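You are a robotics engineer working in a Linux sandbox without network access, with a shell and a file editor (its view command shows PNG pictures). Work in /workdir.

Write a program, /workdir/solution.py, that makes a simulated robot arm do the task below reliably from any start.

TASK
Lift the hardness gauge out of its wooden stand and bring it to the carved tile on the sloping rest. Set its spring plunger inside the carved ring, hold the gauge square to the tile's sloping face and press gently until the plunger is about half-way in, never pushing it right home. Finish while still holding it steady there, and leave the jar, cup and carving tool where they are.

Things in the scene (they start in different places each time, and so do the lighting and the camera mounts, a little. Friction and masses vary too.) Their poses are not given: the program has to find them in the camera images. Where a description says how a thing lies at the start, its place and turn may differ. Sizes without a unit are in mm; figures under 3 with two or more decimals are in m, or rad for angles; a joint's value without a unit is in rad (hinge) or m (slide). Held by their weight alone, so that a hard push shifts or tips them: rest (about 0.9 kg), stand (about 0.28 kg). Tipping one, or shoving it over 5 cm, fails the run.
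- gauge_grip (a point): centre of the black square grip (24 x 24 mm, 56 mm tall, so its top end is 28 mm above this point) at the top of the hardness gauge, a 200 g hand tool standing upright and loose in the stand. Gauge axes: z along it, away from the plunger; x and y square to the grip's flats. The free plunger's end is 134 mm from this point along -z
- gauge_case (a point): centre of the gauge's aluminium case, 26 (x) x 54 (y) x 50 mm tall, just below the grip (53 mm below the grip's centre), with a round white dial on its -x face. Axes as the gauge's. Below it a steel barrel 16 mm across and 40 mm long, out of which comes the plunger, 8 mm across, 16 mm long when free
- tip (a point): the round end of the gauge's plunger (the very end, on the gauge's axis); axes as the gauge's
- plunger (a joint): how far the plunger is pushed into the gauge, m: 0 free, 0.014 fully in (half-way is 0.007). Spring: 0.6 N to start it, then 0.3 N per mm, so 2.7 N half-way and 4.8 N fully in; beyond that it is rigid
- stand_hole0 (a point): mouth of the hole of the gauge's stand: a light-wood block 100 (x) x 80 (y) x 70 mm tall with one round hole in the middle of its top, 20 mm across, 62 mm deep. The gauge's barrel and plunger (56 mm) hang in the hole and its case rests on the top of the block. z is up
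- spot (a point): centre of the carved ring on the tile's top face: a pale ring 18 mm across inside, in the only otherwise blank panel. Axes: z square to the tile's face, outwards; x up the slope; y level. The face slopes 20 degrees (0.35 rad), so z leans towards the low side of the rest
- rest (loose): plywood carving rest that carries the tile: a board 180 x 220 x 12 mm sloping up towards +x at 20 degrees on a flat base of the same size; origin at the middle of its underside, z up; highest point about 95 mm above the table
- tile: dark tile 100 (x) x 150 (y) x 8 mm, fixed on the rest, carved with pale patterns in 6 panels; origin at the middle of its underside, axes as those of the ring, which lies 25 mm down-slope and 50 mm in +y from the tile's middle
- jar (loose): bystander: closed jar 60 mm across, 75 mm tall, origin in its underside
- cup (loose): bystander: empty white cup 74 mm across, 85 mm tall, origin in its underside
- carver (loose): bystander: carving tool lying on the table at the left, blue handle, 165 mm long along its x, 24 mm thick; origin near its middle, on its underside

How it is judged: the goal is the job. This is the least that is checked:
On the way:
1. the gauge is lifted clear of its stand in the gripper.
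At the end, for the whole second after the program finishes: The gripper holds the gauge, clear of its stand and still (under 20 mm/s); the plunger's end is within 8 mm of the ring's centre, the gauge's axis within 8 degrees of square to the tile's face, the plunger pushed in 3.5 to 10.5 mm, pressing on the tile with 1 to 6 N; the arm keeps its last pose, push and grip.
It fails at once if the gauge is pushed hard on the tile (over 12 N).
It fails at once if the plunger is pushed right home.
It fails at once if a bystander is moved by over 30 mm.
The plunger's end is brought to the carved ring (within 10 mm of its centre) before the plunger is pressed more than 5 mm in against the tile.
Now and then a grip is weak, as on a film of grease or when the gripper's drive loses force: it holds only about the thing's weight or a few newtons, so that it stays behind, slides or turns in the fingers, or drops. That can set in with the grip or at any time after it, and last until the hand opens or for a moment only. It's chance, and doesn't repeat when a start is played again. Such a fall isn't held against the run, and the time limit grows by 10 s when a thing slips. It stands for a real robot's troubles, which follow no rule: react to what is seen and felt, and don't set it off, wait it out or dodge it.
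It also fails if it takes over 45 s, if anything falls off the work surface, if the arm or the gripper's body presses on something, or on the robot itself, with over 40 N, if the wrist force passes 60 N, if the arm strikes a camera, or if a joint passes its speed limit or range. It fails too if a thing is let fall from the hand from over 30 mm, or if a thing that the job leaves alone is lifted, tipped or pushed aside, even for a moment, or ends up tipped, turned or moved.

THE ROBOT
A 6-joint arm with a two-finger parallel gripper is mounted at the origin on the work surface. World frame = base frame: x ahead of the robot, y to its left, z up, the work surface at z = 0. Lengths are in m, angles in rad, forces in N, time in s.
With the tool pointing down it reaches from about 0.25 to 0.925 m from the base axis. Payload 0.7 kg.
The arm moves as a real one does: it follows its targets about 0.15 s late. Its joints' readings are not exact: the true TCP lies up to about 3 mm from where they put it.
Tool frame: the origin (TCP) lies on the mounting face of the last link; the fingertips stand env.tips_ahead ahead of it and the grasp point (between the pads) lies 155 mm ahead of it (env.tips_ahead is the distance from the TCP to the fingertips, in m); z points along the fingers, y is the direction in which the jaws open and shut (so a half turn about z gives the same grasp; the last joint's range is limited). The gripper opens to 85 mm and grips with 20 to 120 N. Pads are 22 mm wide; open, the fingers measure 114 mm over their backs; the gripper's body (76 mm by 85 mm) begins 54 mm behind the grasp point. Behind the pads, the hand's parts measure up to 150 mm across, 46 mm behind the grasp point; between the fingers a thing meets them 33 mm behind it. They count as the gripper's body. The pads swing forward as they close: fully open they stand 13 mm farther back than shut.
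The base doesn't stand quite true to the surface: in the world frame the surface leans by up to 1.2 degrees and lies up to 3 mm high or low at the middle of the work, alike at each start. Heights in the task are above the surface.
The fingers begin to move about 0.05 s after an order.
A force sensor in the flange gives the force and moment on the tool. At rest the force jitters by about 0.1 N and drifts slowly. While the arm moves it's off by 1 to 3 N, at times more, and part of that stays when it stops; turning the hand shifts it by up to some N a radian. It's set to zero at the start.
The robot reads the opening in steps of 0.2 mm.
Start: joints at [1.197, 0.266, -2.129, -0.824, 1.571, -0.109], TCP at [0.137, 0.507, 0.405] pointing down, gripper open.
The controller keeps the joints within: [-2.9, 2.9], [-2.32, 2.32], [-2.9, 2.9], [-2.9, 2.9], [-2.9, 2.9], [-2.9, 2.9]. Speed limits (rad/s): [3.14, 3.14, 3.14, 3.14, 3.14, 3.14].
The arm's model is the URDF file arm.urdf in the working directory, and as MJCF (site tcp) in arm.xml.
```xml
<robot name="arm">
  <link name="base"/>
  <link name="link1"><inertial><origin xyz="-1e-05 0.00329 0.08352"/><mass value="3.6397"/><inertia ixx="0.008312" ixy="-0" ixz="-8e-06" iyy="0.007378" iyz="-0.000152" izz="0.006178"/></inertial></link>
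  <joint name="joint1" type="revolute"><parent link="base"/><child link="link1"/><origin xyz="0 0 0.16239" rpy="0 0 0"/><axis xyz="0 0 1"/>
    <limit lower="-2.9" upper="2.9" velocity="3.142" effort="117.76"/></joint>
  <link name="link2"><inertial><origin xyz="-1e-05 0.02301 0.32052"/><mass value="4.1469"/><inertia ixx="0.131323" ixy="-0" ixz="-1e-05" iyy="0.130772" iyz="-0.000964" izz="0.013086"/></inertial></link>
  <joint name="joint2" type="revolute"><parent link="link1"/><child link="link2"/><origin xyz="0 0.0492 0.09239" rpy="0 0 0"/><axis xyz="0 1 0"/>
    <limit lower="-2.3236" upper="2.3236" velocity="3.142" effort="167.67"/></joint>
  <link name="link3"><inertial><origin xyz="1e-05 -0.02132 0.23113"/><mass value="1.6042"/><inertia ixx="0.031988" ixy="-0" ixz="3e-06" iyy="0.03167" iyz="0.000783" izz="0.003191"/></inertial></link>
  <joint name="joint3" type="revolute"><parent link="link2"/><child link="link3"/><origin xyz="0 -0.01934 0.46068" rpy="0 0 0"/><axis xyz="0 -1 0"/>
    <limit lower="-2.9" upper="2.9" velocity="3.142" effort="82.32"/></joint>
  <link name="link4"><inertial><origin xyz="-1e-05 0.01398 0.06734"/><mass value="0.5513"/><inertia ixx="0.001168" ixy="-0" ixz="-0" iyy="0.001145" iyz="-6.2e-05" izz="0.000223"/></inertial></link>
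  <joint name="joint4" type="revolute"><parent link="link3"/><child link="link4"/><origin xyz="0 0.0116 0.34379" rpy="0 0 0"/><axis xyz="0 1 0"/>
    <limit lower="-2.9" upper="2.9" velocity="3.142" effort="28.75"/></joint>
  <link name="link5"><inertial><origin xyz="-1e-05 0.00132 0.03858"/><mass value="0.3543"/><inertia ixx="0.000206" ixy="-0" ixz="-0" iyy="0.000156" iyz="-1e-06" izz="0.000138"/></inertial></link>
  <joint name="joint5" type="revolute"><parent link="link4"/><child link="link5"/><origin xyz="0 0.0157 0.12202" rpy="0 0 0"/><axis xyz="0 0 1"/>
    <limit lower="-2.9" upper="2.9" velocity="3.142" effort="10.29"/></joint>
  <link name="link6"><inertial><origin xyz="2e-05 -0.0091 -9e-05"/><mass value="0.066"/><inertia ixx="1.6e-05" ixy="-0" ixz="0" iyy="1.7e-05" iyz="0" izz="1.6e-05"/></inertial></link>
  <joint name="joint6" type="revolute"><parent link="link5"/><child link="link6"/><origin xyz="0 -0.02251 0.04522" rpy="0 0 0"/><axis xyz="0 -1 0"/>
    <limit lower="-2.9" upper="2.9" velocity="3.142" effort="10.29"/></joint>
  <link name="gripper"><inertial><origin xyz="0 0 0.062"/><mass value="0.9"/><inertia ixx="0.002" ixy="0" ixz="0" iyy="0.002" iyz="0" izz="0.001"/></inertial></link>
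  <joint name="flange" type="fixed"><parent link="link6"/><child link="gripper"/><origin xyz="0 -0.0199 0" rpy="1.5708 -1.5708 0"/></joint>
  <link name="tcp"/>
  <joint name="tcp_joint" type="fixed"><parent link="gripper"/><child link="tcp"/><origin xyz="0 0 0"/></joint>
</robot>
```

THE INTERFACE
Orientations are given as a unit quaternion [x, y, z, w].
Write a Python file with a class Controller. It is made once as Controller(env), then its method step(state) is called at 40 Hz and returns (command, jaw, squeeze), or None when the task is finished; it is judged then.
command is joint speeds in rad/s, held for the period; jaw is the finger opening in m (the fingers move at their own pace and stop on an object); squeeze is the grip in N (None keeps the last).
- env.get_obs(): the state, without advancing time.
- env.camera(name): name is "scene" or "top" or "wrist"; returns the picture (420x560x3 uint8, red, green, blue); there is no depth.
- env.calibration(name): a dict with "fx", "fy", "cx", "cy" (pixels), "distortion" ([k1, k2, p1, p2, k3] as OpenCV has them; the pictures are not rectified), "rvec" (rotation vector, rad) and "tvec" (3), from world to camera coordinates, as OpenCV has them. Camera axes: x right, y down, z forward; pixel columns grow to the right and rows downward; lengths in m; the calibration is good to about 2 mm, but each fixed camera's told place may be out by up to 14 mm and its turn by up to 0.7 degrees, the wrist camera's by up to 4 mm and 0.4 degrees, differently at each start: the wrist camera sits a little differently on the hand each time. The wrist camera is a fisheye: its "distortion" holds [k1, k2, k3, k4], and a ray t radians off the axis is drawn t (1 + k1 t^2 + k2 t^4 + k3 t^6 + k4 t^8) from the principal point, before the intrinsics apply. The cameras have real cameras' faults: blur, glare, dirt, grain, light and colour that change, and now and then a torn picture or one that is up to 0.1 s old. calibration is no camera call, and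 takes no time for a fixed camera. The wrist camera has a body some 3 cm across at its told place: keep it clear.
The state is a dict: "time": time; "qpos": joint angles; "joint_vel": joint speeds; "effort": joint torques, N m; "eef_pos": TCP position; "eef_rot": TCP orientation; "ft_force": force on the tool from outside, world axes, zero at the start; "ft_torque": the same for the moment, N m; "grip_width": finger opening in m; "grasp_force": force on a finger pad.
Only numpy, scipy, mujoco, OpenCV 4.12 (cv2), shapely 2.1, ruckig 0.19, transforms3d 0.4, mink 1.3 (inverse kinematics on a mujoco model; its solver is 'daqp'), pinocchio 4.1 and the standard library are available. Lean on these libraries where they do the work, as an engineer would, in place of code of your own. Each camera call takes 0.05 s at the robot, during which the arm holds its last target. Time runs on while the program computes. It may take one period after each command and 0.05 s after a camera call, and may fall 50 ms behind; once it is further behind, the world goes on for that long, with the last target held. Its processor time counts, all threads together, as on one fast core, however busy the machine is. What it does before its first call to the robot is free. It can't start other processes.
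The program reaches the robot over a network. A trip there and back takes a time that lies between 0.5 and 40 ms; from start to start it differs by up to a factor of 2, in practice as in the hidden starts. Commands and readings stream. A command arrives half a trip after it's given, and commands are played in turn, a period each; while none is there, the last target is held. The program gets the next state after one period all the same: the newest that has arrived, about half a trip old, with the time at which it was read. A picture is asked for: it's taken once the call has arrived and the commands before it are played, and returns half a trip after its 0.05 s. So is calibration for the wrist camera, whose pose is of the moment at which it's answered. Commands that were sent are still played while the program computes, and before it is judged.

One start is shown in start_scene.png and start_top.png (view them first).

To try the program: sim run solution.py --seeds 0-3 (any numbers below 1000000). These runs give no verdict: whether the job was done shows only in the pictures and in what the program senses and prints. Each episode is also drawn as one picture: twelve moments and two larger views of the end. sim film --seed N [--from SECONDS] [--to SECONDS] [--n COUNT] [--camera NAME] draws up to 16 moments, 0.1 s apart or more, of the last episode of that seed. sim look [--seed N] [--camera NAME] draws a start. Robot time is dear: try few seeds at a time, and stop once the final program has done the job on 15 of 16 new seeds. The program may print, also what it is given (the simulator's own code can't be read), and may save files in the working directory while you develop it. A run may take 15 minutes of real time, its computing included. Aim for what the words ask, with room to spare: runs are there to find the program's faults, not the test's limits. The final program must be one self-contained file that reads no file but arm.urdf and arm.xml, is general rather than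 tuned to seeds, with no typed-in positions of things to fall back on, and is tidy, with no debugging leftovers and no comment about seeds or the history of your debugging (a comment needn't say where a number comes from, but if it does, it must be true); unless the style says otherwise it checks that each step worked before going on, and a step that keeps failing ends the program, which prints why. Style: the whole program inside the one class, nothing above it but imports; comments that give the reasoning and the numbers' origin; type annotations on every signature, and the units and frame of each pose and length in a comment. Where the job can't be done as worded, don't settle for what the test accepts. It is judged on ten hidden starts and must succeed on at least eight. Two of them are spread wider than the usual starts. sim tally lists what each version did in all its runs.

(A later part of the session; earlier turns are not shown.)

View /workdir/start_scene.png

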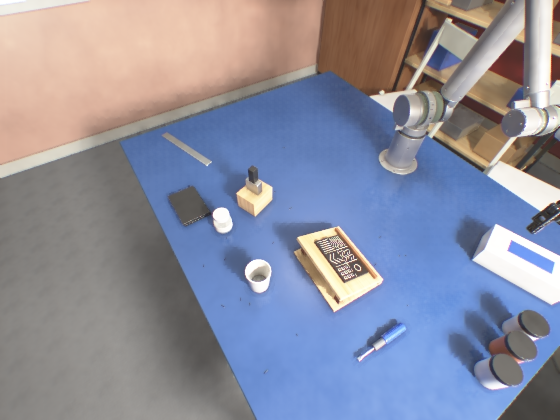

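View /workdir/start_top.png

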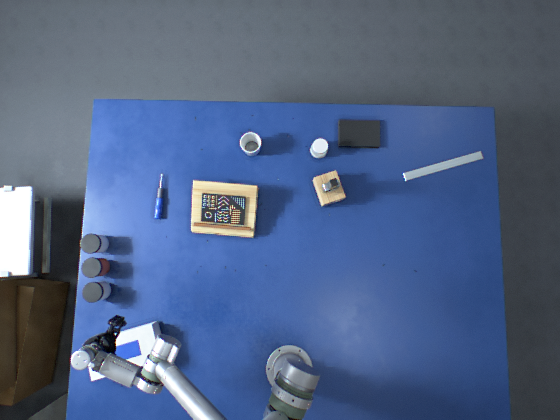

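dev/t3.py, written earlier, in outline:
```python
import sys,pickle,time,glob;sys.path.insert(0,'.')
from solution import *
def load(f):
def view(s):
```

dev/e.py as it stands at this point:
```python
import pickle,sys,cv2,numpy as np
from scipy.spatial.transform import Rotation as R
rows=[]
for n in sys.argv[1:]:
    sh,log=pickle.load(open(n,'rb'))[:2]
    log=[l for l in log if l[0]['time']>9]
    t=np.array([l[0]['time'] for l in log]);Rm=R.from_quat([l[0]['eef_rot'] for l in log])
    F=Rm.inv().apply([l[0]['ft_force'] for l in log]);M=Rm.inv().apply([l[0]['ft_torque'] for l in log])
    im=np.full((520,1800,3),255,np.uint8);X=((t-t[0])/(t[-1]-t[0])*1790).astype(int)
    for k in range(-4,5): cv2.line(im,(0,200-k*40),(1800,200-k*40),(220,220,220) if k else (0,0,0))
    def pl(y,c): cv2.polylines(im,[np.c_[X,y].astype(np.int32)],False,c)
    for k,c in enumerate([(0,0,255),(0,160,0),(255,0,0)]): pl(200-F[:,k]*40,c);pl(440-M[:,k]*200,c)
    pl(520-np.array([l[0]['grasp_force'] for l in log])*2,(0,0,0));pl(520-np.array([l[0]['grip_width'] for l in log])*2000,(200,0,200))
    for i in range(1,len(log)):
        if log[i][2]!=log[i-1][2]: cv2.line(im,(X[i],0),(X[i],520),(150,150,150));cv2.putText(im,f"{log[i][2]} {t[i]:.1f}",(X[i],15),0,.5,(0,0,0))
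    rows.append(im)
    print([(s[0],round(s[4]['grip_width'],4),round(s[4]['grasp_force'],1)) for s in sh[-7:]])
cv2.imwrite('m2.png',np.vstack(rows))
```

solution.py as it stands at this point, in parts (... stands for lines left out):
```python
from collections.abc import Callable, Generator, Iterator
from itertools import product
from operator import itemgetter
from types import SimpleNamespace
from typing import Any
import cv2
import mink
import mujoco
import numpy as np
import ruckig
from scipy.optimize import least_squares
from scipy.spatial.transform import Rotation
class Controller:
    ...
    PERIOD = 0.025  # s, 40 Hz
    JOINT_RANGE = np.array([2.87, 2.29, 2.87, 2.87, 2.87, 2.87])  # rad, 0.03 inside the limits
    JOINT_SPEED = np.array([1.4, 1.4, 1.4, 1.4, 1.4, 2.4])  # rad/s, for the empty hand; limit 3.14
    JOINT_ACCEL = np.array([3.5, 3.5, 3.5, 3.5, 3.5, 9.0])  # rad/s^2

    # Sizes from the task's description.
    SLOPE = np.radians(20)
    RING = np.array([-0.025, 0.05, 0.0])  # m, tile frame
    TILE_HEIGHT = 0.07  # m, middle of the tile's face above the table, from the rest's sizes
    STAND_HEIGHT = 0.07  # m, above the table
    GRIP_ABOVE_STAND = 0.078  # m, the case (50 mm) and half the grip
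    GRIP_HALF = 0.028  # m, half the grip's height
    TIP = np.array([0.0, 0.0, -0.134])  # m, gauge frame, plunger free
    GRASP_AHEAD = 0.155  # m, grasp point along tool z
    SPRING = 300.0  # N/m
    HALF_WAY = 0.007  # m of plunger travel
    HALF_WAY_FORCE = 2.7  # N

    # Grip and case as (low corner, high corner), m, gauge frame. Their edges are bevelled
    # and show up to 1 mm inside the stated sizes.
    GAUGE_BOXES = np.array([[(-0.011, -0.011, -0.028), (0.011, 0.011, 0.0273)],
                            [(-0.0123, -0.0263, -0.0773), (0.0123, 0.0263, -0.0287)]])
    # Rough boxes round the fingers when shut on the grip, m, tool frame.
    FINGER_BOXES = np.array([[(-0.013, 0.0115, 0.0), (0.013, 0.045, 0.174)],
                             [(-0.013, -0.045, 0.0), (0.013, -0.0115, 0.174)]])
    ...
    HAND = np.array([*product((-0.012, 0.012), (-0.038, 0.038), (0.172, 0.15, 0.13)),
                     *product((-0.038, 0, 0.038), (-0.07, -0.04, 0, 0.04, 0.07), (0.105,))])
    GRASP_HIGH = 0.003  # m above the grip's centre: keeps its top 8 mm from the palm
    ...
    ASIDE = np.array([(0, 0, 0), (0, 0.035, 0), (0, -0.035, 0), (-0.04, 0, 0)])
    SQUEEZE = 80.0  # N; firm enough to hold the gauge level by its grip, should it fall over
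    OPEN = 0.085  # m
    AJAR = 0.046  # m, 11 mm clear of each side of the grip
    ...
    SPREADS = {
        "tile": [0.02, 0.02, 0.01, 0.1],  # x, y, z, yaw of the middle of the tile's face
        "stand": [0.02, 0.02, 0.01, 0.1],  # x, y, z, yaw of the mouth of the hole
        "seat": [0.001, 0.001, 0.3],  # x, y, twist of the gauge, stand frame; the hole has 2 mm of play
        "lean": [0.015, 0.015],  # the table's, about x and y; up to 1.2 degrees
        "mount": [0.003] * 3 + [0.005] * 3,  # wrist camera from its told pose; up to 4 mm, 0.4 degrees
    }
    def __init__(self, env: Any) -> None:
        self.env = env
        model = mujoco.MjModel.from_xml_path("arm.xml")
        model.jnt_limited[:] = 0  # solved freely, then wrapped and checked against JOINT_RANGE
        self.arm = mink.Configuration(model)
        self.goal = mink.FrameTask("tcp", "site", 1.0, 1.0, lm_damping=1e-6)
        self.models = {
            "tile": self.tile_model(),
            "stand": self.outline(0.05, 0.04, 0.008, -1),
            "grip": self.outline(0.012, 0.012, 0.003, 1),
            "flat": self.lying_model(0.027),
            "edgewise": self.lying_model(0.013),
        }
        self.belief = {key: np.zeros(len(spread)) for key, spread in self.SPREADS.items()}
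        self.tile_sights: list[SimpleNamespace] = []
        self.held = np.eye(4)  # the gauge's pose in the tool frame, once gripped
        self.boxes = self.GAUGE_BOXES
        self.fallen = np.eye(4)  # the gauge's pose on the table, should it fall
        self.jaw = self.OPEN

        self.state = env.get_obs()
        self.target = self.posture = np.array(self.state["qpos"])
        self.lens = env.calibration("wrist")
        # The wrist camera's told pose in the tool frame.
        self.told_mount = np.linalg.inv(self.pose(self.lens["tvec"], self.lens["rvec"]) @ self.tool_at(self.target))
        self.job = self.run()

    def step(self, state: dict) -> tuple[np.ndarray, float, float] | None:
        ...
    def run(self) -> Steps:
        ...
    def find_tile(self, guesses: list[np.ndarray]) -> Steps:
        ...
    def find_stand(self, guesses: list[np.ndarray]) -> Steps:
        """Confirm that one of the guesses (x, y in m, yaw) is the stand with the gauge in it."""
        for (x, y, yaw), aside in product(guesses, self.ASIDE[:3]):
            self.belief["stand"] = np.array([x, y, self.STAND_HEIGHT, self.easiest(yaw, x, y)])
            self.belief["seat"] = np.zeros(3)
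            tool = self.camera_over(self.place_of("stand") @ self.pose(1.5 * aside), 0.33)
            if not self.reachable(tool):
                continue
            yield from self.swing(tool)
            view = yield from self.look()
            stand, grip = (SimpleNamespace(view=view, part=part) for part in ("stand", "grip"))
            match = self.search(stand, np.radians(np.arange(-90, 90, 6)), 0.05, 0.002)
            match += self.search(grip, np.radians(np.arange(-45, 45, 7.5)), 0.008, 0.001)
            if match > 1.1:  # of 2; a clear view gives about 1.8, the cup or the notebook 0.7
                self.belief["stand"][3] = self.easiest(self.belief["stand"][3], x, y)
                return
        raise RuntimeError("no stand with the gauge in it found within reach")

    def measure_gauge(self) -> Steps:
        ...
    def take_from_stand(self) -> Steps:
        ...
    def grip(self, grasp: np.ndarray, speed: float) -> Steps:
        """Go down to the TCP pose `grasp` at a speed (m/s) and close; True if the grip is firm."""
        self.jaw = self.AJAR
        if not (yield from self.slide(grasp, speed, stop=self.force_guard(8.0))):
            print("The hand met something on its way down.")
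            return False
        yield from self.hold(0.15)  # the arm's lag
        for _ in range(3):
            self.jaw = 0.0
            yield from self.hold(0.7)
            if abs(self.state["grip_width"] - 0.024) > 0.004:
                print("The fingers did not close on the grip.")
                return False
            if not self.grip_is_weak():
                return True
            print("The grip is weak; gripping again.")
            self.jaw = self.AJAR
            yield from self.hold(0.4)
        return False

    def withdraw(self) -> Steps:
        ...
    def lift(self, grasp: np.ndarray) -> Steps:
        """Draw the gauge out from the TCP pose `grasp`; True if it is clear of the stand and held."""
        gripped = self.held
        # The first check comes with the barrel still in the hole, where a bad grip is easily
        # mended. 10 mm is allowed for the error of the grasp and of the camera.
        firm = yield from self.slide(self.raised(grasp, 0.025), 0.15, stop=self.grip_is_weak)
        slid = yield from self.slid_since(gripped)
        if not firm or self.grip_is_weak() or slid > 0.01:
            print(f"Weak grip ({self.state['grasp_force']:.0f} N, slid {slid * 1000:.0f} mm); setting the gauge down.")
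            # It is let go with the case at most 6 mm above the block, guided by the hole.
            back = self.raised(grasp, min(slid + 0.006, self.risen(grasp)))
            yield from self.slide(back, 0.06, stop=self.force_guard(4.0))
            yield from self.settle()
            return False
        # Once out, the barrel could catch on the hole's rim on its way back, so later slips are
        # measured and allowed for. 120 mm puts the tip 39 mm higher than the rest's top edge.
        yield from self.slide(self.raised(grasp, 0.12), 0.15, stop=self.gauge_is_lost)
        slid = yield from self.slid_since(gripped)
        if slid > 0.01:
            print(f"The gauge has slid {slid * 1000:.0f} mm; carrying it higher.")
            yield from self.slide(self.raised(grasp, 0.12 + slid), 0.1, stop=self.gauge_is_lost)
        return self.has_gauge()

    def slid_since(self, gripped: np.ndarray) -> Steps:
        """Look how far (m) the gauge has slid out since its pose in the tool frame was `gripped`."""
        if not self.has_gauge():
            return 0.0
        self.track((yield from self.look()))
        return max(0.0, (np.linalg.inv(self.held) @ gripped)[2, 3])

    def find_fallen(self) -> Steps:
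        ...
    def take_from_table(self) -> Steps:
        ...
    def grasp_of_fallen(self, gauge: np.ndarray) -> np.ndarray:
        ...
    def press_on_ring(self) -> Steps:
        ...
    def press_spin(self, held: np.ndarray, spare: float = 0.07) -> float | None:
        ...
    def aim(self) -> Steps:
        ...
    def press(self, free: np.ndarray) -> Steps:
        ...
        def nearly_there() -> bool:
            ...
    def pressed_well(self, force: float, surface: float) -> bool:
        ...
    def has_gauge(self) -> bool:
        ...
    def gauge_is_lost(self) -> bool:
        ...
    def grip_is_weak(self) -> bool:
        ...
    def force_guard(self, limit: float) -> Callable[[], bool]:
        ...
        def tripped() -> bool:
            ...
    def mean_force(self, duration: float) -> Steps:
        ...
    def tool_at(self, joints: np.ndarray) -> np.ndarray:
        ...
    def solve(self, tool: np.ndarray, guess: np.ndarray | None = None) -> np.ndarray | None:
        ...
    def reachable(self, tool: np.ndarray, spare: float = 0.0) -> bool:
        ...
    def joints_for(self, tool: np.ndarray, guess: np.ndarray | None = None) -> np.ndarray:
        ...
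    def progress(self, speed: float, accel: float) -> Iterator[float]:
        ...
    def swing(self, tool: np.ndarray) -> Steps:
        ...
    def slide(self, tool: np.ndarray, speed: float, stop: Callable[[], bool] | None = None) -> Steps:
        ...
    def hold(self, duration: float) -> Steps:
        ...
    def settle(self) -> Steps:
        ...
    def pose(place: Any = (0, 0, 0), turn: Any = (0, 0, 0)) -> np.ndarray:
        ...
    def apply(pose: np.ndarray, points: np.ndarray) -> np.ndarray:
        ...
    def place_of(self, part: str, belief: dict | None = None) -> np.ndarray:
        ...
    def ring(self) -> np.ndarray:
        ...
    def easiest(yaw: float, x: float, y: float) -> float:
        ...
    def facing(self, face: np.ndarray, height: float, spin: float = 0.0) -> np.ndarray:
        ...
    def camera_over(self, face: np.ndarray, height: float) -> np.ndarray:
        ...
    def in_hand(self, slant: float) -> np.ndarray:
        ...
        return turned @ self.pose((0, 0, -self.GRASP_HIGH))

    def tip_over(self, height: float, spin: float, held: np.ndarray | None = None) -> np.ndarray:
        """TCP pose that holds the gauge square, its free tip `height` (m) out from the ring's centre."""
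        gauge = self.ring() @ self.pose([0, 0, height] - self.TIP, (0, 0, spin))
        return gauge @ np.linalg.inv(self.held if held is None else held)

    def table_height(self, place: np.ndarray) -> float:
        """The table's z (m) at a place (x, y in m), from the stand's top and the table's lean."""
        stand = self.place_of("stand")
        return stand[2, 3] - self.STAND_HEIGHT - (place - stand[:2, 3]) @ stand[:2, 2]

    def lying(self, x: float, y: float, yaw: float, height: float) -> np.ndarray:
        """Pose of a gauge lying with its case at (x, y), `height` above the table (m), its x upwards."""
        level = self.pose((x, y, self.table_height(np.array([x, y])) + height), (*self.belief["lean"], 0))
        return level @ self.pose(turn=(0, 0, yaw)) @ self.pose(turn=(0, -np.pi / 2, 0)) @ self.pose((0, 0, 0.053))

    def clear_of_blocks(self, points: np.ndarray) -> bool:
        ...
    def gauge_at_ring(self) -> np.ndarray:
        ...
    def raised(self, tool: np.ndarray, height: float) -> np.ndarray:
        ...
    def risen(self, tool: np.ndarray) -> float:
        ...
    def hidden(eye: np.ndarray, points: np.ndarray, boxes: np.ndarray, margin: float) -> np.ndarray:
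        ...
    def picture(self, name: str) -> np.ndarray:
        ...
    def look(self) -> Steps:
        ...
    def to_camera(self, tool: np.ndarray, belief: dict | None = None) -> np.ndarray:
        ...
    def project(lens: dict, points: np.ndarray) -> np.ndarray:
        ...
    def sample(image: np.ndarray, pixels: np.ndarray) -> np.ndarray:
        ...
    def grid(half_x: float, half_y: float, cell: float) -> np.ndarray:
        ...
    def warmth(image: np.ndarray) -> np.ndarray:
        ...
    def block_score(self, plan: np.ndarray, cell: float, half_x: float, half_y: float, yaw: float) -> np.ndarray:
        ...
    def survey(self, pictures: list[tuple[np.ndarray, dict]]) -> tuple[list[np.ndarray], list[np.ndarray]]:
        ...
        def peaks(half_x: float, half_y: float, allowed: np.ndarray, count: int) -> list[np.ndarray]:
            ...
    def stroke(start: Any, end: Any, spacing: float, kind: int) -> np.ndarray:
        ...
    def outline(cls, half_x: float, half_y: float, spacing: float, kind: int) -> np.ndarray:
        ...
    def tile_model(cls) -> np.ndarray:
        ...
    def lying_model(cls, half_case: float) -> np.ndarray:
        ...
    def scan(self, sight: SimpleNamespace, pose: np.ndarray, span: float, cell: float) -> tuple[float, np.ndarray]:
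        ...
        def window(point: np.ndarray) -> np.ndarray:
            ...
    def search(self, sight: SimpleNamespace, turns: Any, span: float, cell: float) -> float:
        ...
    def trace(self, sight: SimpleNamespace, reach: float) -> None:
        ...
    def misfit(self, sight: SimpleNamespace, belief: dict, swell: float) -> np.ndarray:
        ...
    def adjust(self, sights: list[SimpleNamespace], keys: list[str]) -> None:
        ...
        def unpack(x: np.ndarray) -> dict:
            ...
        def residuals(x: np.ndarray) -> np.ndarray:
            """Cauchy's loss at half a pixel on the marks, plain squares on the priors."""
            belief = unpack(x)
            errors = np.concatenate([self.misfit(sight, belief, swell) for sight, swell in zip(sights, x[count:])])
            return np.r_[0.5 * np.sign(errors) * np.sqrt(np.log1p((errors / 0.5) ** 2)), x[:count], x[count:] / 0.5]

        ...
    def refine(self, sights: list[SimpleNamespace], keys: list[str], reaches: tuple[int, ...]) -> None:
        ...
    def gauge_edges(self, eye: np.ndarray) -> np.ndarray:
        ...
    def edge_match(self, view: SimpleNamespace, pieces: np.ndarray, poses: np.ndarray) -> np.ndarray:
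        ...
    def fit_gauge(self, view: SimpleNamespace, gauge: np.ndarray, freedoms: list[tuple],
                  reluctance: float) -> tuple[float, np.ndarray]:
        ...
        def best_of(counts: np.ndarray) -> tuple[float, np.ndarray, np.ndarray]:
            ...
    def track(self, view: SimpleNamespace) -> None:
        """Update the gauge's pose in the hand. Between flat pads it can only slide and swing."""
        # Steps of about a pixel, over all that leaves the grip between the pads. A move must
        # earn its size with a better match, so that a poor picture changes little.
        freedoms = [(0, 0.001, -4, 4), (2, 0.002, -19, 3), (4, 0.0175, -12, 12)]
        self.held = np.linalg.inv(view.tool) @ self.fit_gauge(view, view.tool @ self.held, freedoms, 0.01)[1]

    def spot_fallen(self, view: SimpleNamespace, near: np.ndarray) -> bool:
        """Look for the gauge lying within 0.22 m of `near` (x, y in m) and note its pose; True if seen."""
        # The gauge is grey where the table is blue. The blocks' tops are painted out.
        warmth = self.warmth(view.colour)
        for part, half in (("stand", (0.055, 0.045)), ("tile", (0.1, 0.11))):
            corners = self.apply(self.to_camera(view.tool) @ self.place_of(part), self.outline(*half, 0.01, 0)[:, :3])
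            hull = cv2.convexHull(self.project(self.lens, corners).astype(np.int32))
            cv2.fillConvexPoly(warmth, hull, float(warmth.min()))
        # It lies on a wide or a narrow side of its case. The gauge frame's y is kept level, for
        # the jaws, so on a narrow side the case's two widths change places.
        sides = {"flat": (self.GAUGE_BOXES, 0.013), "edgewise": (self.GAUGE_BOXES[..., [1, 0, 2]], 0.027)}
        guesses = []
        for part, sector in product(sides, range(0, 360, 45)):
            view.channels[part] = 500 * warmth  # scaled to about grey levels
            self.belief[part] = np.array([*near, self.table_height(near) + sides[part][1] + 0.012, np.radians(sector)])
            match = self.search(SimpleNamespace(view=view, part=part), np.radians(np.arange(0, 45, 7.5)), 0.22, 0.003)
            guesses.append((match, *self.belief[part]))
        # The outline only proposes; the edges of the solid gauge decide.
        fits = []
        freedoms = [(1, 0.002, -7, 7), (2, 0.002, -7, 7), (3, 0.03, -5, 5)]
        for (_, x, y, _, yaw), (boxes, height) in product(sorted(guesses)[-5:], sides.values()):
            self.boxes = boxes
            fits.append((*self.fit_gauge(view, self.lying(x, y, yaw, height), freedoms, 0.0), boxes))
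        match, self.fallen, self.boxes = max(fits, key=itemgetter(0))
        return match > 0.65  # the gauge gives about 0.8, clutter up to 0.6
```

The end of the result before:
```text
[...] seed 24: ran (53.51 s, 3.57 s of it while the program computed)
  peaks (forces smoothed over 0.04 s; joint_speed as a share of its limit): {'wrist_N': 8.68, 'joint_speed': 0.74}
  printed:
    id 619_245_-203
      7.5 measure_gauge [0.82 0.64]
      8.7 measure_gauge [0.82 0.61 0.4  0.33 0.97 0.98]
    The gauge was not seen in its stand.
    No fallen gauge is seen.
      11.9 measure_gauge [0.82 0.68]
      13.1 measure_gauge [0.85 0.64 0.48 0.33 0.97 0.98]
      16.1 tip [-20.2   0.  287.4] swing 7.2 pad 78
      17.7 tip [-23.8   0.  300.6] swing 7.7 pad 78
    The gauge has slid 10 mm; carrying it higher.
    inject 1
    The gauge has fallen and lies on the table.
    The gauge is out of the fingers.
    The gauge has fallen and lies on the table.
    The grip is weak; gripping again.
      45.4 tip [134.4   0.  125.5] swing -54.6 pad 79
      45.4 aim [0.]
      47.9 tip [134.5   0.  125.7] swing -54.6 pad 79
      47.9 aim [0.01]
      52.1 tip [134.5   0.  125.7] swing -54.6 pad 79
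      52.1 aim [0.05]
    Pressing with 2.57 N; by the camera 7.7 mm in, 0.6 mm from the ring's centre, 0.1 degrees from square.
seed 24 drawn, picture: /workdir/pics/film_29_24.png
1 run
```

```bash
cd /workdir; cat > dev/t9.py <<'E'
import sys;sys.path.insert(0,'dev')
from t3 import *
c,sh,log,fx=load(sys.argv[1]);row=[]
for s in sh:
    if s[0] in('find_tile',): continue
    c.belief=s[5];print(s[0],round(s[4]['time'],1),s[5]['stand'],s[5]['seat'],s[4]['grip_width'])
    if s[0] in('measure_gauge','find_stand'): P=np.vstack([c.apply(c.place_of(p),c.models[p][:,:3]) for p in ('stand','grip')]);row.append(crop(c,s,(215,100,150,180),2,P))
    elif s[0]=='slid_since':
        G=s[3]@s[6];row.append(crop(c,s,(215,150,150,180),2,c.apply(G,c.gauge_edges(c.apply(np.linalg.inv(c.to_camera(s[3])@G),np.zeros(3))).reshape(-1,3)[::2])))
    else: row.append(cv2.resize(s[2][:360,130:430,::-1],(300,360)))
row+=[row[0]*0]*(-len(row)%6)
cv2.imwrite('m.png',np.vstack([np.hstack(row[i:i+6]) for i in range(0,len(row),6)]))
E
python dev/t9.py data/r_619*; python dev/e.py data/r_619*
```

View /workdir/m.png

View /workdir/m2.png

```text
find_stand 6.4 [ 0.409 -0.203  0.07  -0.524] [0. 0. 0.] 0.085013
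measure_gauge 7.5 [ 0.414 -0.217  0.071 -0.504] [ 0.    -0.001  0.183] 0.085013
measure_gauge 8.7 [ 0.414 -0.217  0.072 -0.5  ] [ 0.    -0.     0.178] 0.085013
find_fallen 10.6 [ 0.414 -0.217  0.072 -0.5  ] [ 0.    -0.     0.178] 0.085013
measure_gauge 11.9 [ 0.414 -0.217  0.072 -0.502] [ 0.    -0.001  0.177] 0.085013
measure_gauge 13.1 [ 0.414 -0.217  0.072 -0.498] [ 0.   -0.    0.18] 0.085013
slid_since 16.1 [ 0.414 -0.217  0.072 -0.498] [ 0.   -0.    0.18] 0.023103000000000002
slid_since 17.7 [ 0.414 -0.217  0.072 -0.498] [ 0.   -0.    0.18] 0.023103000000000002
find_fallen 23.8 [ 0.414 -0.217  0.072 -0.498] [ 0.   -0.    0.18] 0.085013
take_from_table 26.2 [ 0.414 -0.217  0.072 -0.498] [-0.004 -0.003  0.703] 0.085013
find_fallen 33.4 [ 0.414 -0.217  0.072 -0.498] [-0.004 -0.003  0.703] 0.085013
take_from_table 35.6 [ 0.414 -0.217  0.072 -0.498] [ 0.004 -0.006  0.442] 0.085013
aim 45.4 [ 0.414 -0.217  0.072 -0.498] [ 0.004 -0.006  0.442] 0.022046000000000003
aim 47.9 [ 0.414 -0.217  0.072 -0.498] [ 0.004 -0.006  0.442] 0.022046000000000003
aim 52.1 [ 0.414 -0.217  0.072 -0.498] [ 0.004 -0.006  0.442] 0.022046000000000003
[('find_fallen', 0.085, 0.0), ('take_from_table', 0.085, 0.0), ('find_fallen', 0.085, 0.0), ('take_from_table', 0.085, 0.0), ('aim', 0.022, 79.1), ('aim', 0.022, 79.1), ('aim', 0.022, 79.0)]
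```

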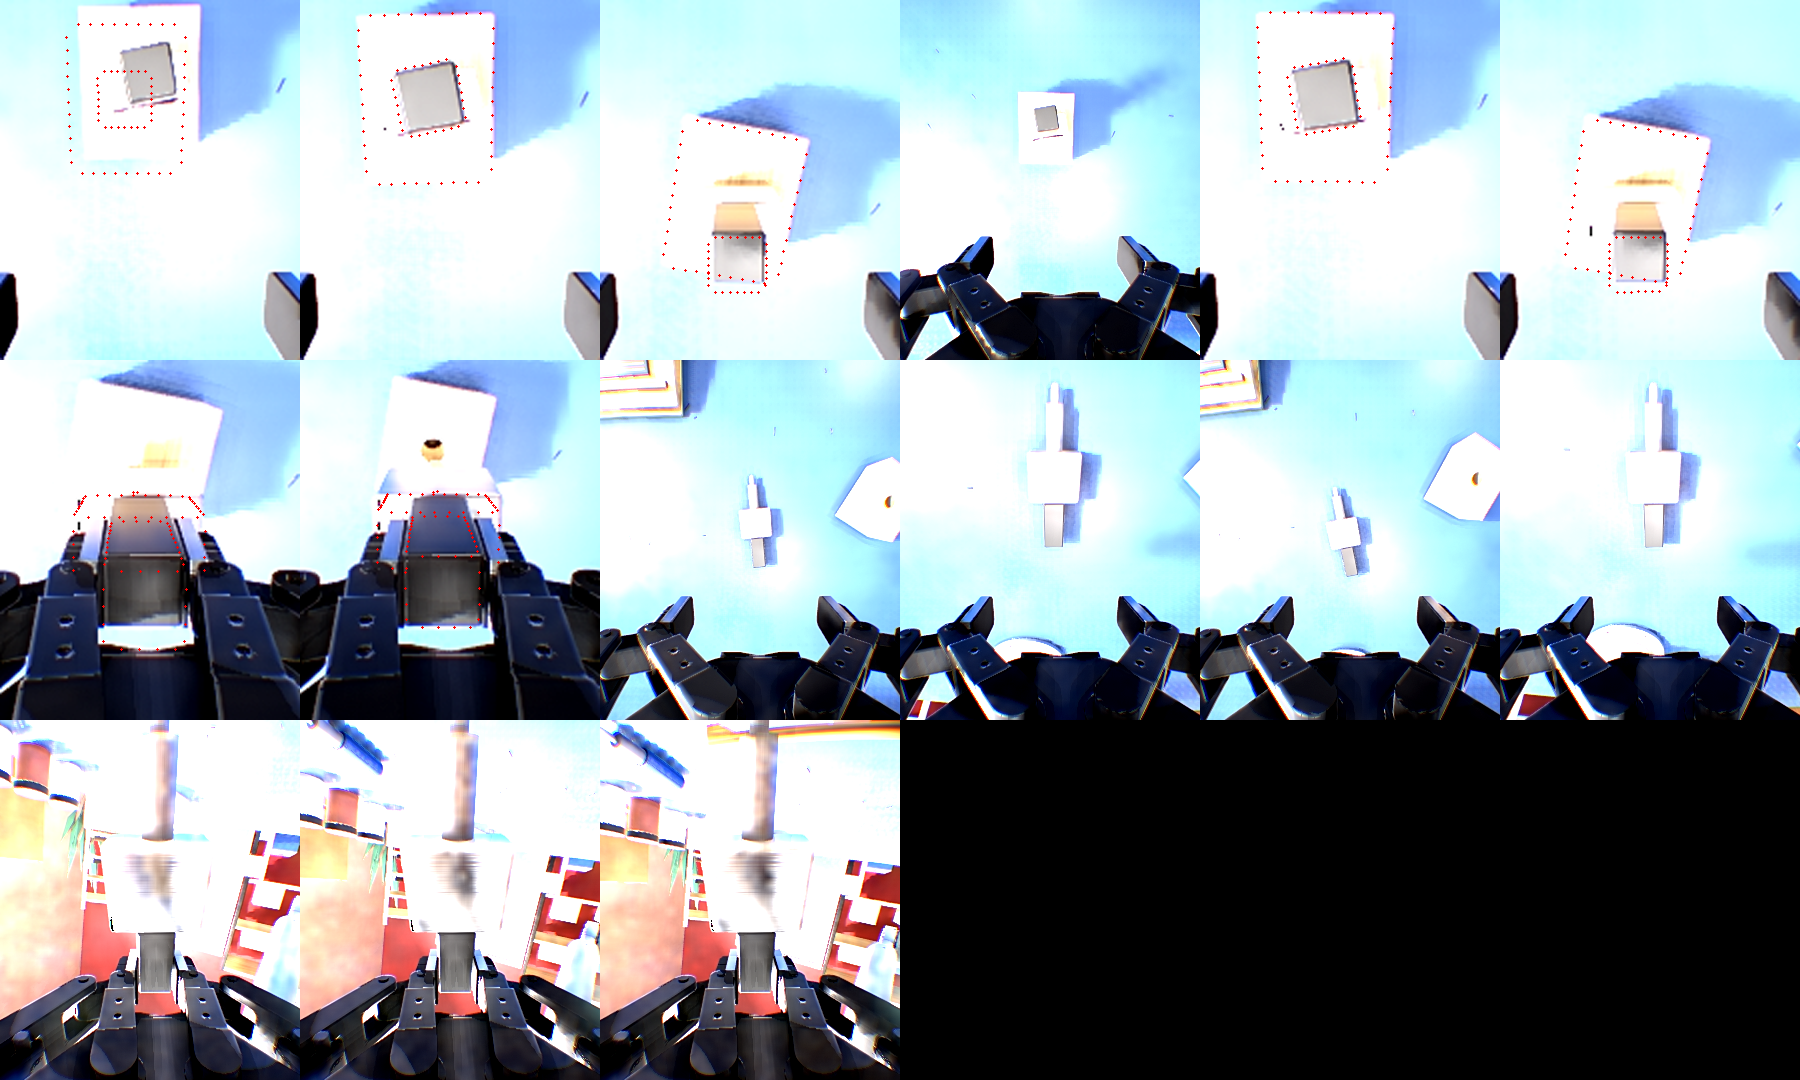

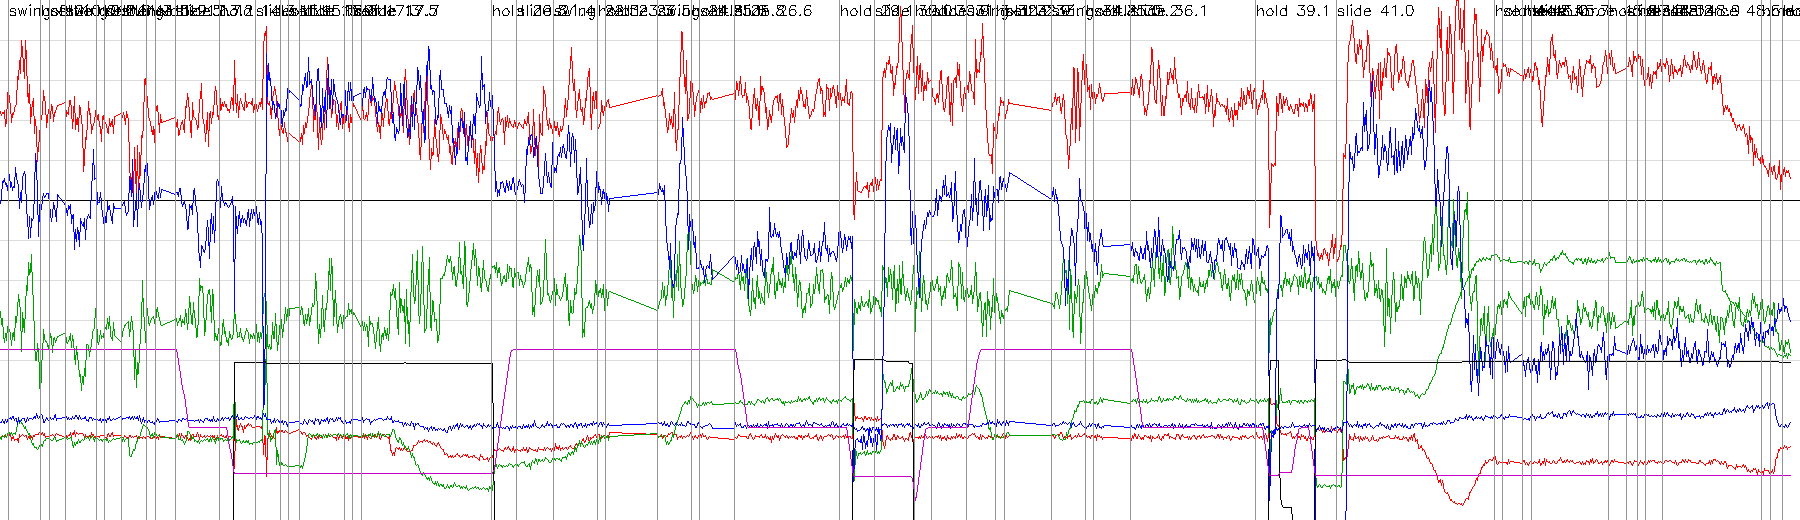

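```bash
cd /workdir; cp data/r_* old/; python - <<'E'
exec(open('dev/edit.py').read())
rep('''    TILE_HEIGHT = 0.07  # m, middle of the tile's face above the table, from the rest's sizes
''','')
rep('''    # Grip and case as (low''','''    # Middle of the tile's face above the table, m, as measured by camera against the stand's top.
    TILE_HEIGHT = 0.0735

    # Grip and case as (low''')
between('    def table_height','    def lying(','''    def table_height(self, place: np.ndarray, belief: dict | None = None) -> float:
        """The table's z (m) at a place (x, y in m), from the tile's height and the table's lean."""
        belief = belief or self.belief
        (x, y, z, _), (about_x, about_y) = belief["tile"], belief["lean"]
        return z - self.TILE_HEIGHT + about_x * (place[1] - y) - about_y * (place[0] - x)

''')
rep('''            self.belief["stand"] = np.array([x, y, self.STAND_HEIGHT, self.easiest(yaw, x, y)])''','''            top = self.table_height(np.array([x, y])) + self.STAND_HEIGHT
            self.belief["stand"] = np.array([x, y, top, self.easiest(yaw, x, y)])''')
rep('''            return np.r_[0.5 * np.sign(errors) * np.sqrt(np.log1p((errors / 0.5) ** 2)), x[:count], x[count:] / 0.5]
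''','''            marks = 0.5 * np.sign(errors) * np.sqrt(np.log1p((errors / 0.5) ** 2))
            # Stand and rest share a table, which fixes the stand's height when glare hides its edges.
            gap = belief["stand"][2] - self.STAND_HEIGHT - self.table_height(belief["stand"][:2], belief)
            return np.r_[marks, x[:count], x[count:] / 0.5, gap / 0.001 * ("stand" in keys)]
''')
rep('''        self.held = np.eye(4)  # the gauge's pose in the tool frame, once gripped
''','''        # The gauge's pose in the tool frame: as it was gripped, and as last seen.
        self.gripped = self.held = np.eye(4)
''')
rep('''        self.jaw = self.AJAR
        if not (yield from self.slide(grasp, speed''','''        self.jaw, self.gripped = self.AJAR, self.held
        if not (yield from self.slide(grasp, speed''')
rep('''        gripped = self.held
''','')
s=s.replace('self.slid_since(gripped)','self.slip()')
rep('''    def slid_since(self, gripped: np.ndarray) -> Steps:
        """Look how far (m) the gauge has slid out since its pose in the tool frame was `gripped`."""''','''    def slip(self) -> Steps:
        """Look how far (m) the gauge has slid out along its axis since it was gripped."""''')
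rep("np.linalg.inv(self.held) @ gripped","np.linalg.inv(self.held) @ self.gripped")
between('        # Steps of about a pixel','    def spot_fallen','''        # Steps of about a pixel, over all that leaves the grip between the pads. A move from the
        # gripped pose must earn its size with a better match, so a poor picture does little harm.
        freedoms = [(0, 0.001, -4, 4), (2, 0.002, -19, 3), (4, 0.0175, -20, 20)]
        self.held = np.linalg.inv(view.tool) @ self.fit_gauge(view, view.tool @ self.gripped, freedoms, 0.01)[1]

''')
save()
E
cat > dev/t10.py <<'E'
exec(open('dev/t4.py').read().split('rng=')[0])
import glob;sys.path.insert(0,'dev')
from t3 import view,crop
np.set_printoptions(precision=2,suppress=True,linewidth=200)
def nop(*a): return; yield
def drive(g):
    try:
        while True: next(g)
    except StopIteration as e: return e.value
c.swing=nop;rf=c.refine;last=[]
def r2(s,k,r): rf(s,k,r);last[:]=[x.agreement for x in s]
c.refine=r2;rows=[]
for f in sorted(glob.glob('old/r_*')):
    sh,log,b,tm,lens,fx=pickle.load(open(f,'rb'));c.told_mount=tm;c.lens=lens;c.belief={k:np.zeros(len(v)) for k,v in c.SPREADS.items()}
    Q=[s for s in sh if s[0]=='find_tile']+[s for s in sh if s[0]=='find_stand'][-1:]+[s for s in sh if s[0]=='measure_gauge'][:2]
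    def look():
        return view(Q.pop(0)); yield
    c.look=look;R,S=c.survey([(a.astype(np.float32),k) for a,k in fx])
    drive(c.find_tile(R));drive(c.find_stand(S));ok=drive(c.measure_gauge())
    s=c.belief['stand'];print(f[6:-4],ok,np.array(last),'gap %.1f'%((s[2]-.07-c.table_height(s[:2]))*1e3),'dgrip',(c.place_of('grip')-c.place_of('grip',[x for x in sh if x[0]=='measure_gauge'][1][5]))[:3,3]*1e3,'lean',c.belief['lean']*1e3)
    c.jaw=0.;c.state={'grip_width':.023};c.gripped=c.in_hand(np.radians(18) if '423_-217' in f else 0);c.boxes=c.GAUGE_BOXES;o=[]
    for x in sh:
        if x[0] in('lift','slid_since','slip','aim') and abs(x[6][0,2])<.6:
            c.track(view(x));o.append(str((c.apply(c.held,c.TIP)*1e3)[[0,2]].round(0)))
    print('    ',*o)
E
OMP_NUM_THREADS=1 python dev/t10.py
```

```text
423_-217_203 True [1.   1.   0.65 1.   1.   0.96] gap 0.1 dgrip [-0.11 -0.11 -0.21] lean [11.86 -6.82]
     [ 43. 285.] [ 43. 286.] [ 43. 286.] [ 43. 285.] [ 43. 286.] [ 43. 286.] [ 44. 285.]
423_-238_168 True [1.   1.   0.72 1.   0.94 0.94] gap -0.1 dgrip [0.04 0.03 0.2 ] lean [ 11.21 -10.18]
     [ -3. 305.] [-13. 306.] [-14. 306.] [-13. 305.] [ 26. 287.] [ 24. 290.]
430_196_-175 True [0.88 0.93 0.65 1.   0.87 0.89] gap 0.1 dgrip [ 0.01  0.12 -0.32] lean [ 8.77 -4.61]
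     [ -1. 292.] [ -0. 291.] [ -1. 292.] [ -0. 292.] [ -1. 293.]
437_119_-119 True [1.   1.   0.68 1.   1.   0.95] gap 0.1 dgrip [-0.02 -0.01 -0.22] lean [ 8.95 -5.86]
     [ -3. 293.] [ -3. 293.]
451_-203_231 True [1.   1.   0.68 1.   0.94 0.91] gap 0.2 dgrip [-0.06 -0.09 -0.19] lean [14.53 -3.4 ]
     [ -3. 291.] [ -1. 291.] [  1. 291.] [-46. 310.] [-47. 310.]
479_-280_126 True [1.   1.   0.68 1.   1.   0.96] gap 0.1 dgrip [-0.02 -0.1  -1.53] lean [13.68 -7.08]
     [ -2. 293.] [ -2. 294.]
486_-119_112 True [1.   1.   0.68 1.   0.95 0.96] gap 0.2 dgrip [-0.13 -0.09 -0.23] lean [12.42 -2.61]
     [ -2. 292.] [ -0. 293.] [ -1. 292.] [ -0. 292.] [ -0. 292.]
493_-259_329 True [1.   0.93 0.82 1.   0.98 0.99] gap 0.2 dgrip [-0.2  -0.18 -0.47] lean [10.5  -6.85]
     [ -3. 291.] [ -3. 292.] [ -1. 293.] [ -3. 294.] [ -1. 293.]
507_-105_168 True [1.   1.   0.75 0.67 0.92 0.98] gap 0.3 dgrip [-0.04 -0.08 -0.67] lean [12.18 -0.46]
     [ -1. 293.] [ -1. 293.] [ -1. 292.] [-43. 302.] [-43. 302.]
521_308_-245 True [1.   1.   0.85 0.76 0.96 0.95] gap -0.0 dgrip [ 0.03 -0.    0.13] lean [ 8.27 -4.57]
     [ -1. 293.] [ -1. 292.] [-44. 310.] [-46. 310.] [-43. 309.]
549_231_-161 True [1.   0.93 0.9  0.81 0.92 0.97] gap 0.2 dgrip [ 0.    0.01 -0.37] lean [ 8.73 -7.28]
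     [ -2. 291.] [ -1. 292.]
591_112_-77 True [1.   0.86 0.68 1.   0.94 0.88] gap 0.1 dgrip [ 0.04  0.03 -0.08] lean [ 7.93 -1.97]
     [ -2. 293.] [ -0. 292.] [ -1. 292.] [ -2. 291.] [ -2. 291.]
619_245_-203 True [0.4  0.75 0.42 1.   0.96 0.98] gap -0.1 dgrip [ 0.21 -1.13 -7.16] lean [  7.24 -13.49]
     [-45. 277.] [-42. 323.]
626_-91_259 True [0.97 1.   0.3  0.81 0.94 0.98] gap 0.1 dgrip [-0.04 -0.01 -0.12] lean [11.91 -2.55]
     [-48. 284.] [ -2. 292.]
633_-252_245 True [1.   1.   0.78 1.   1.   0.96] gap 0.2 dgrip [-0.06 -0.16 -0.34] lean [12.33 -6.7 ]
     [ -2. 292.] [ -1. 292.]
640_196_-196 True [1.   1.   0.82 0.9  0.98 0.97] gap -0.2 dgrip [-0.31 -0.1   0.21] lean [10.27 -9.73]
     [ -3. 304.] [ -2. 306.] [ -3. 306.] [-42. 320.] [-44. 325.] [ -2. 306.] [-42. 323.] [-44. 324.]
654_280_-105 True [0.9  1.   0.3  1.   0.82 0.89] gap 0.1 dgrip [ 0.07  0.11 -0.28] lean [ 9.56 -5.28]
     [ -3. 290.] [ -2. 292.] [ -3. 292.] [ -2. 293.] [-47. 306.]
```

```bash
cd /workdir; cat > dev/t11.py <<'E'
exec(open('dev/t4.py').read().split('rng=')[0])
import glob;sys.path.insert(0,'dev')
from t3 import view
np.set_printoptions(precision=2,suppress=True,linewidth=200)
cnt=np.array(list(product(range(-4,5),range(-19,4),range(-12,13))));mv=cnt*[.001,.002,.0175]
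PO=np.tile(np.eye(4),(len(mv),1,1));PO[:,:3,:3]=Rotation.from_rotvec(mv[:,2:]*[0,1,0]).as_matrix();PO[:,[0,2],3]=mv[:,:2]
out=[]
for f in sorted(glob.glob('old/r_*')):
    sh,log,b,tm,lens,fx=pickle.load(open(f,'rb'));c.told_mount=tm;c.lens=lens;c.boxes=c.GAUGE_BOXES
    g=c.in_hand(np.radians(18) if '423_-217' in f else 0)
    X=[x for x in sh if x[0] in('lift','slid_since','slip','aim') and abs(x[6][0,2])<.6]
    for k,x in enumerate(X):
        c.belief=x[5];tc=c.to_camera(np.eye(4));eye=np.linalg.inv(tc)[:3,3]
        tip=c.apply(x[6],c.TIP)
        if '619_' in f: tip=np.array([-1,0,.299*1e3])/1e3
        if '640_' in f: tip=np.array([-2,0,306])/1e3
        P=c.gauge_edges(c.apply(np.linalg.inv(g),eye));P=P[~c.hidden(eye,c.apply(g,P.reshape(-1,3)),c.FINGER_BOXES,.001).reshape(-1,4).any(1)]
        poses=tc@g@PO;tips=((g@PO)@np.r_[c.TIP,1])[:,:3]
        sm=cv2.GaussianBlur(x[2].astype(np.float32),(0,0),.7);gx,gy=cv2.Sobel(sm,-1,1,0,scale=1/8),cv2.Sobel(sm,-1,0,1,scale=1/8)
        def px(P): return c.project(lens,(P.reshape(-1,3)@poses[:,:3,:3].transpose(0,2,1)+poses[:,None,:3,3]).astype(np.float32))
        u=px(P).reshape(len(poses),-1,4,2);a=u[:,:,3]-u[:,:,0];L=np.linalg.norm(a,axis=-1);a/=L[...,None]+1e-6
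        def st(u):
            sx,sy=(sum(c.sample(s,u[:,:,k]) for k in range(4))/4 for s in (gx,gy))
            return np.linalg.norm(sx*a[...,1:]-sy*a[...,:1],axis=-1),np.linalg.norm(sx*a[...,:1]+sy*a[...,1:],axis=-1)
        n,t=st(u);sat=lambda v:v/(v+10)
        B=np.array([(.0123,y,z) for y in np.linspace(-.022,.022,8) for z in (-.04,-.052,-.064)]+[(.011,y,z) for y in np.linspace(-.007,.007,4) for z in (-.018,-.008,.002,.012,.02)]+[(xx,y,.0273) for y in (-.006,0,.006) for xx in (-.006,0,.006)])
        mag=np.sqrt((gx**2+gy**2).sum(2));ub=px(B);bl=sat(c.sample(mag,ub)).mean(1)
        L0=L[np.argmin(abs(cnt).sum(1))];w=np.minimum(L/L0,1)
        S=[sat(n).mean(1),(sat(n)-sat(t)).mean(1),sat(n).mean(1)-bl,(sat(n)-sat(t)).mean(1)-bl,((sat(n)-sat(t))*w).mean(1)-bl,((sat(n)-sat(t))*w).mean(1)-.5*bl]
        e=abs(tips-tip);true=(e[:,0]<.003)&(e[:,2]<.004);false=(e[:,0]>.007)|(e[:,2]>.009)
        out.append([s[true].max()-s[false].max() for s in S]+[S[4][true].max()-S[4][np.argmin(abs(cnt).sum(1))]])
        if min(out[-1][:6])<.03 or out[-1][-1]>.15: print(f[6:-4],k,np.array(out[-1]),mv[false][S[4][false].argmax()]*[1e3,1e3,57])
out=np.array(out);print(len(out),out.min(0),np.percentile(out,10,axis=0),np.median(out,0),sep='\n')
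E
python dev/t11.py
```

```text
423_-238_168 0 [0.07 0.07 0.07 0.06 0.07 0.07 0.31] [ -3. -22.   1.]
423_-238_168 1 [0.06 0.06 0.05 0.07 0.07 0.07 0.42] [ -4.   -24.     4.99]
423_-238_168 2 [0.06 0.07 0.04 0.06 0.06 0.06 0.39] [ 3.   -6.    7.98]
423_-238_168 3 [0.04 0.07 0.05 0.06 0.06 0.06 0.28] [ 4.   -4.    6.98]
423_-238_168 4 [-0.03  0.01 -0.02  0.02 -0.03 -0.04  0.3 ] [ -2.     2.   -11.97]
423_-238_168 5 [-0.01  0.02  0.01  0.02  0.01 -0.    0.41] [ -4.    -2.   -11.97]
437_119_-119 1 [0.13 0.09 0.15 0.11 0.13 0.12 0.15] [ -4. -12.   1.]
451_-203_231 0 [0.06 0.01 0.06 0.01 0.03 0.03 0.13] [ -4. -10.   0.]
451_-203_231 4 [ 0.02 -0.01  0.1   0.01  0.03  0.02  0.07] [ -4. -12.  -1.]
486_-119_112 4 [0.06 0.02 0.1  0.03 0.05 0.04 0.01] [ -3. -12.   1.]
507_-105_168 0 [0.04 0.04 0.02 0.03 0.04 0.05 0.04] [ -3. -10.   0.]
521_308_-245 4 [-0.01  0.05  0.09  0.11  0.12  0.09  0.02] [-2.    4.   11.97]
619_245_-203 0 [-0.1  -0.    0.03  0.01  0.03  0.02  0.24] [4. 2. 2.]
619_245_-203 1 [0.04 0.07 0.05 0.06 0.06 0.07 0.27] [ -4. -18.  -2.]
626_-91_259 0 [-0.02  0.06  0.08  0.02  0.06  0.1   0.03] [  2.   -38.    10.97]
640_196_-196 0 [ 0.05 -0.01  0.05 -0.02  0.    0.01  0.26] [ 4.   -4.    2.99]
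640_196_-196 1 [0.07 0.06 0.07 0.07 0.06 0.06 0.3 ] [ 4.   -4.    2.99]
640_196_-196 2 [0.08 0.07 0.1  0.1  0.09 0.08 0.27] [ 3.   -4.    3.99]
640_196_-196 3 [0.05 0.07 0.1  0.11 0.1  0.08 0.31] [ 4. -4.  2.]
640_196_-196 4 [0.07 0.07 0.09 0.1  0.07 0.07 0.29] [ 0.    2.   -8.98]
640_196_-196 5 [0.09 0.07 0.09 0.07 0.08 0.07 0.34] [ -4. -24.   0.]
640_196_-196 6 [0.06 0.06 0.1  0.09 0.09 0.08 0.32] [ -4. -24.   0.]
640_196_-196 7 [0.07 0.09 0.06 0.11 0.07 0.08 0.31] [ 0.    2.   -8.98]
654_280_-105 0 [ 0.01  0.04  0.02 -0.03  0.    0.04  0.1 ] [  3. -34.  -2.]
654_280_-105 2 [0.09 0.12 0.11 0.11 0.12 0.13 0.22] [ -4. -10.   0.]
654_280_-105 3 [0.05 0.03 0.06 0.03 0.04 0.04 0.27] [2.   6.   4.99]
654_280_-105 4 [0.04 0.04 0.07 0.04 0.05 0.06 0.18] [1.   2.   3.99]
73
[-0.1  -0.01 -0.02 -0.03 -0.03 -0.04  0.  ]
[0.04 0.03 0.05 0.02 0.04 0.04 0.01]
[0.07 0.07 0.09 0.07 0.08 0.08 0.08]
```

```bash
cd /workdir; python - <<'E'
s=open('dev/t11.py').read()
i=s.index("        S=[sat")
s=s[:i]+'''        e=abs(tips-tip);out.append((f[6:-4],k,sat(n).mean(1),sat(t).mean(1),bl,e,tips[:,[0,2]]))
pickle.dump((out,cnt),open('data/scores.pkl','wb'))
'''
open('dev/t12.py','w').write(s)
E
python dev/t12.py; python - <<'E'
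import pickle,numpy as np,itertools
np.set_printoptions(precision=3,suppress=True,linewidth=200)
out,cnt=pickle.load(open('data/scores.pkl','rb'))
for wt,wb,r in itertools.product((0,.5),(0,.5,1),[(.01,.01,.01),(.015,.01,.02),(.02,.012,.03),(.03,.015,.04)]):
    cost=np.log1p((cnt/1.7)**2)@r;m=[];ex=[]
    for f,k,n,t,b,e,_ in out:
        s=n-wt*t-wb*b-cost;true=(e[:,0]<.003)&(e[:,2]<.004);false=(e[:,0]>.006)|(e[:,2]>.008)
        m.append(s[true].max()-s[false].max());ex.append(e[s.argmax(),0])
    o=np.argsort(m)[:5];print(wt,wb,r,np.array(m)[o],[out[i][0][:7]+':%d'%out[i][1] for i in o[:3]],round(np.median(m),3),round(max(ex)*1e3,1))
E
```

```text
0 0 (0.01, 0.01, 0.01) [-0.066 -0.032 -0.013  0.028  0.033] ['619_245:0', '423_-23:4', '423_-23:5'] 0.09 40.2
0 0 (0.015, 0.01, 0.02) [-0.032 -0.015  0.009  0.04   0.057] ['619_245:0', '423_-23:4', '423_-23:5'] 0.1 40.2
0 0 (0.02, 0.012, 0.03) [-0.002  0.     0.026  0.041  0.061] ['423_-23:4', '619_245:0', '423_-23:5'] 0.113 40.2
0 0 (0.03, 0.015, 0.04) [0.013 0.031 0.04  0.045 0.058] ['423_-23:4', '423_-23:5', '619_245:0'] 0.128 3.9
0 0.5 (0.01, 0.01, 0.01) [-0.034 -0.003 -0.     0.039  0.043] ['423_-23:4', '423_-23:5', '619_245:0'] 0.092 40.2
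0 0.5 (0.015, 0.01, 0.02) [-0.016  0.023  0.034  0.036  0.06 ] ['423_-23:4', '423_-23:5', '619_245:0'] 0.103 40.2
0 0.5 (0.02, 0.012, 0.03) [-0.003  0.035  0.04   0.066  0.068] ['423_-23:4', '493_-25:4', '423_-23:5'] 0.113 40.2
0 0.5 (0.03, 0.015, 0.04) [0.012 0.042 0.061 0.07  0.076] ['423_-23:4', '493_-25:4', '423_-23:5'] 0.13 2.2
0 1 (0.01, 0.01, 0.01) [-0.032  0.007  0.035  0.043  0.044] ['423_-23:4', '423_-23:5', '493_-25:4'] 0.094 40.2
0 1 (0.015, 0.01, 0.02) [-0.015  0.032  0.032  0.054  0.054] ['423_-23:4', '493_-25:4', '423_-23:5'] 0.105 40.2
0 1 (0.02, 0.012, 0.03) [-0.005  0.031  0.047  0.062  0.063] ['423_-23:4', '493_-25:4', '423_-23:5'] 0.114 40.2
0 1 (0.03, 0.015, 0.04) [0.01  0.038 0.064 0.073 0.076] ['423_-23:4', '493_-25:4', '423_-23:5'] 0.131 2.2
0.5 0 (0.01, 0.01, 0.01) [-0.021  0.005  0.006  0.03   0.048] ['423_-23:4', '619_245:0', '423_-23:5'] 0.09 40.2
0.5 0 (0.015, 0.01, 0.02) [-0.005  0.025  0.038  0.048  0.055] ['423_-23:4', '423_-23:5', '619_245:0'] 0.096 40.2
0.5 0 (0.02, 0.012, 0.03) [0.009 0.028 0.056 0.06  0.063] ['423_-23:4', '423_-23:5', '640_196:0'] 0.109 2.9
0.5 0 (0.03, 0.015, 0.04) [0.022 0.023 0.056 0.067 0.071] ['423_-23:4', '423_-23:5', '423_-23:3'] 0.126 2.3
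0.5 0.5 (0.01, 0.01, 0.01) [-0.016  0.016  0.027  0.039  0.048] ['423_-23:4', '423_-23:5', '640_196:0'] 0.091 40.2
0.5 0.5 (0.015, 0.01, 0.02) [-0.     0.037  0.042  0.052  0.058] ['423_-23:4', '423_-23:5', '640_196:0'] 0.101 40.2
0.5 0.5 (0.02, 0.012, 0.03) [0.01  0.05  0.05  0.064 0.065] ['423_-23:4', '640_196:0', '423_-23:5'] 0.113 2.3
0.5 0.5 (0.03, 0.015, 0.04) [0.022 0.047 0.06  0.071 0.079] ['423_-23:4', '423_-23:5', '640_196:0'] 0.126 2.3
0.5 1 (0.01, 0.01, 0.01) [-0.011  0.023  0.026  0.041  0.05 ] ['423_-23:4', '640_196:0', '423_-23:5'] 0.093 40.2
0.5 1 (0.015, 0.01, 0.02) [0.005 0.036 0.044 0.054 0.054] ['423_-23:4', '640_196:0', '423_-23:5'] 0.104 2.3
0.5 1 (0.02, 0.012, 0.03) [0.015 0.043 0.049 0.06  0.065] ['423_-23:4', '640_196:0', '423_-23:5'] 0.113 2.3
0.5 1 (0.03, 0.015, 0.04) [0.026 0.054 0.055 0.067 0.083] ['423_-23:4', '640_196:0', '423_-23:5'] 0.129 2.3
```

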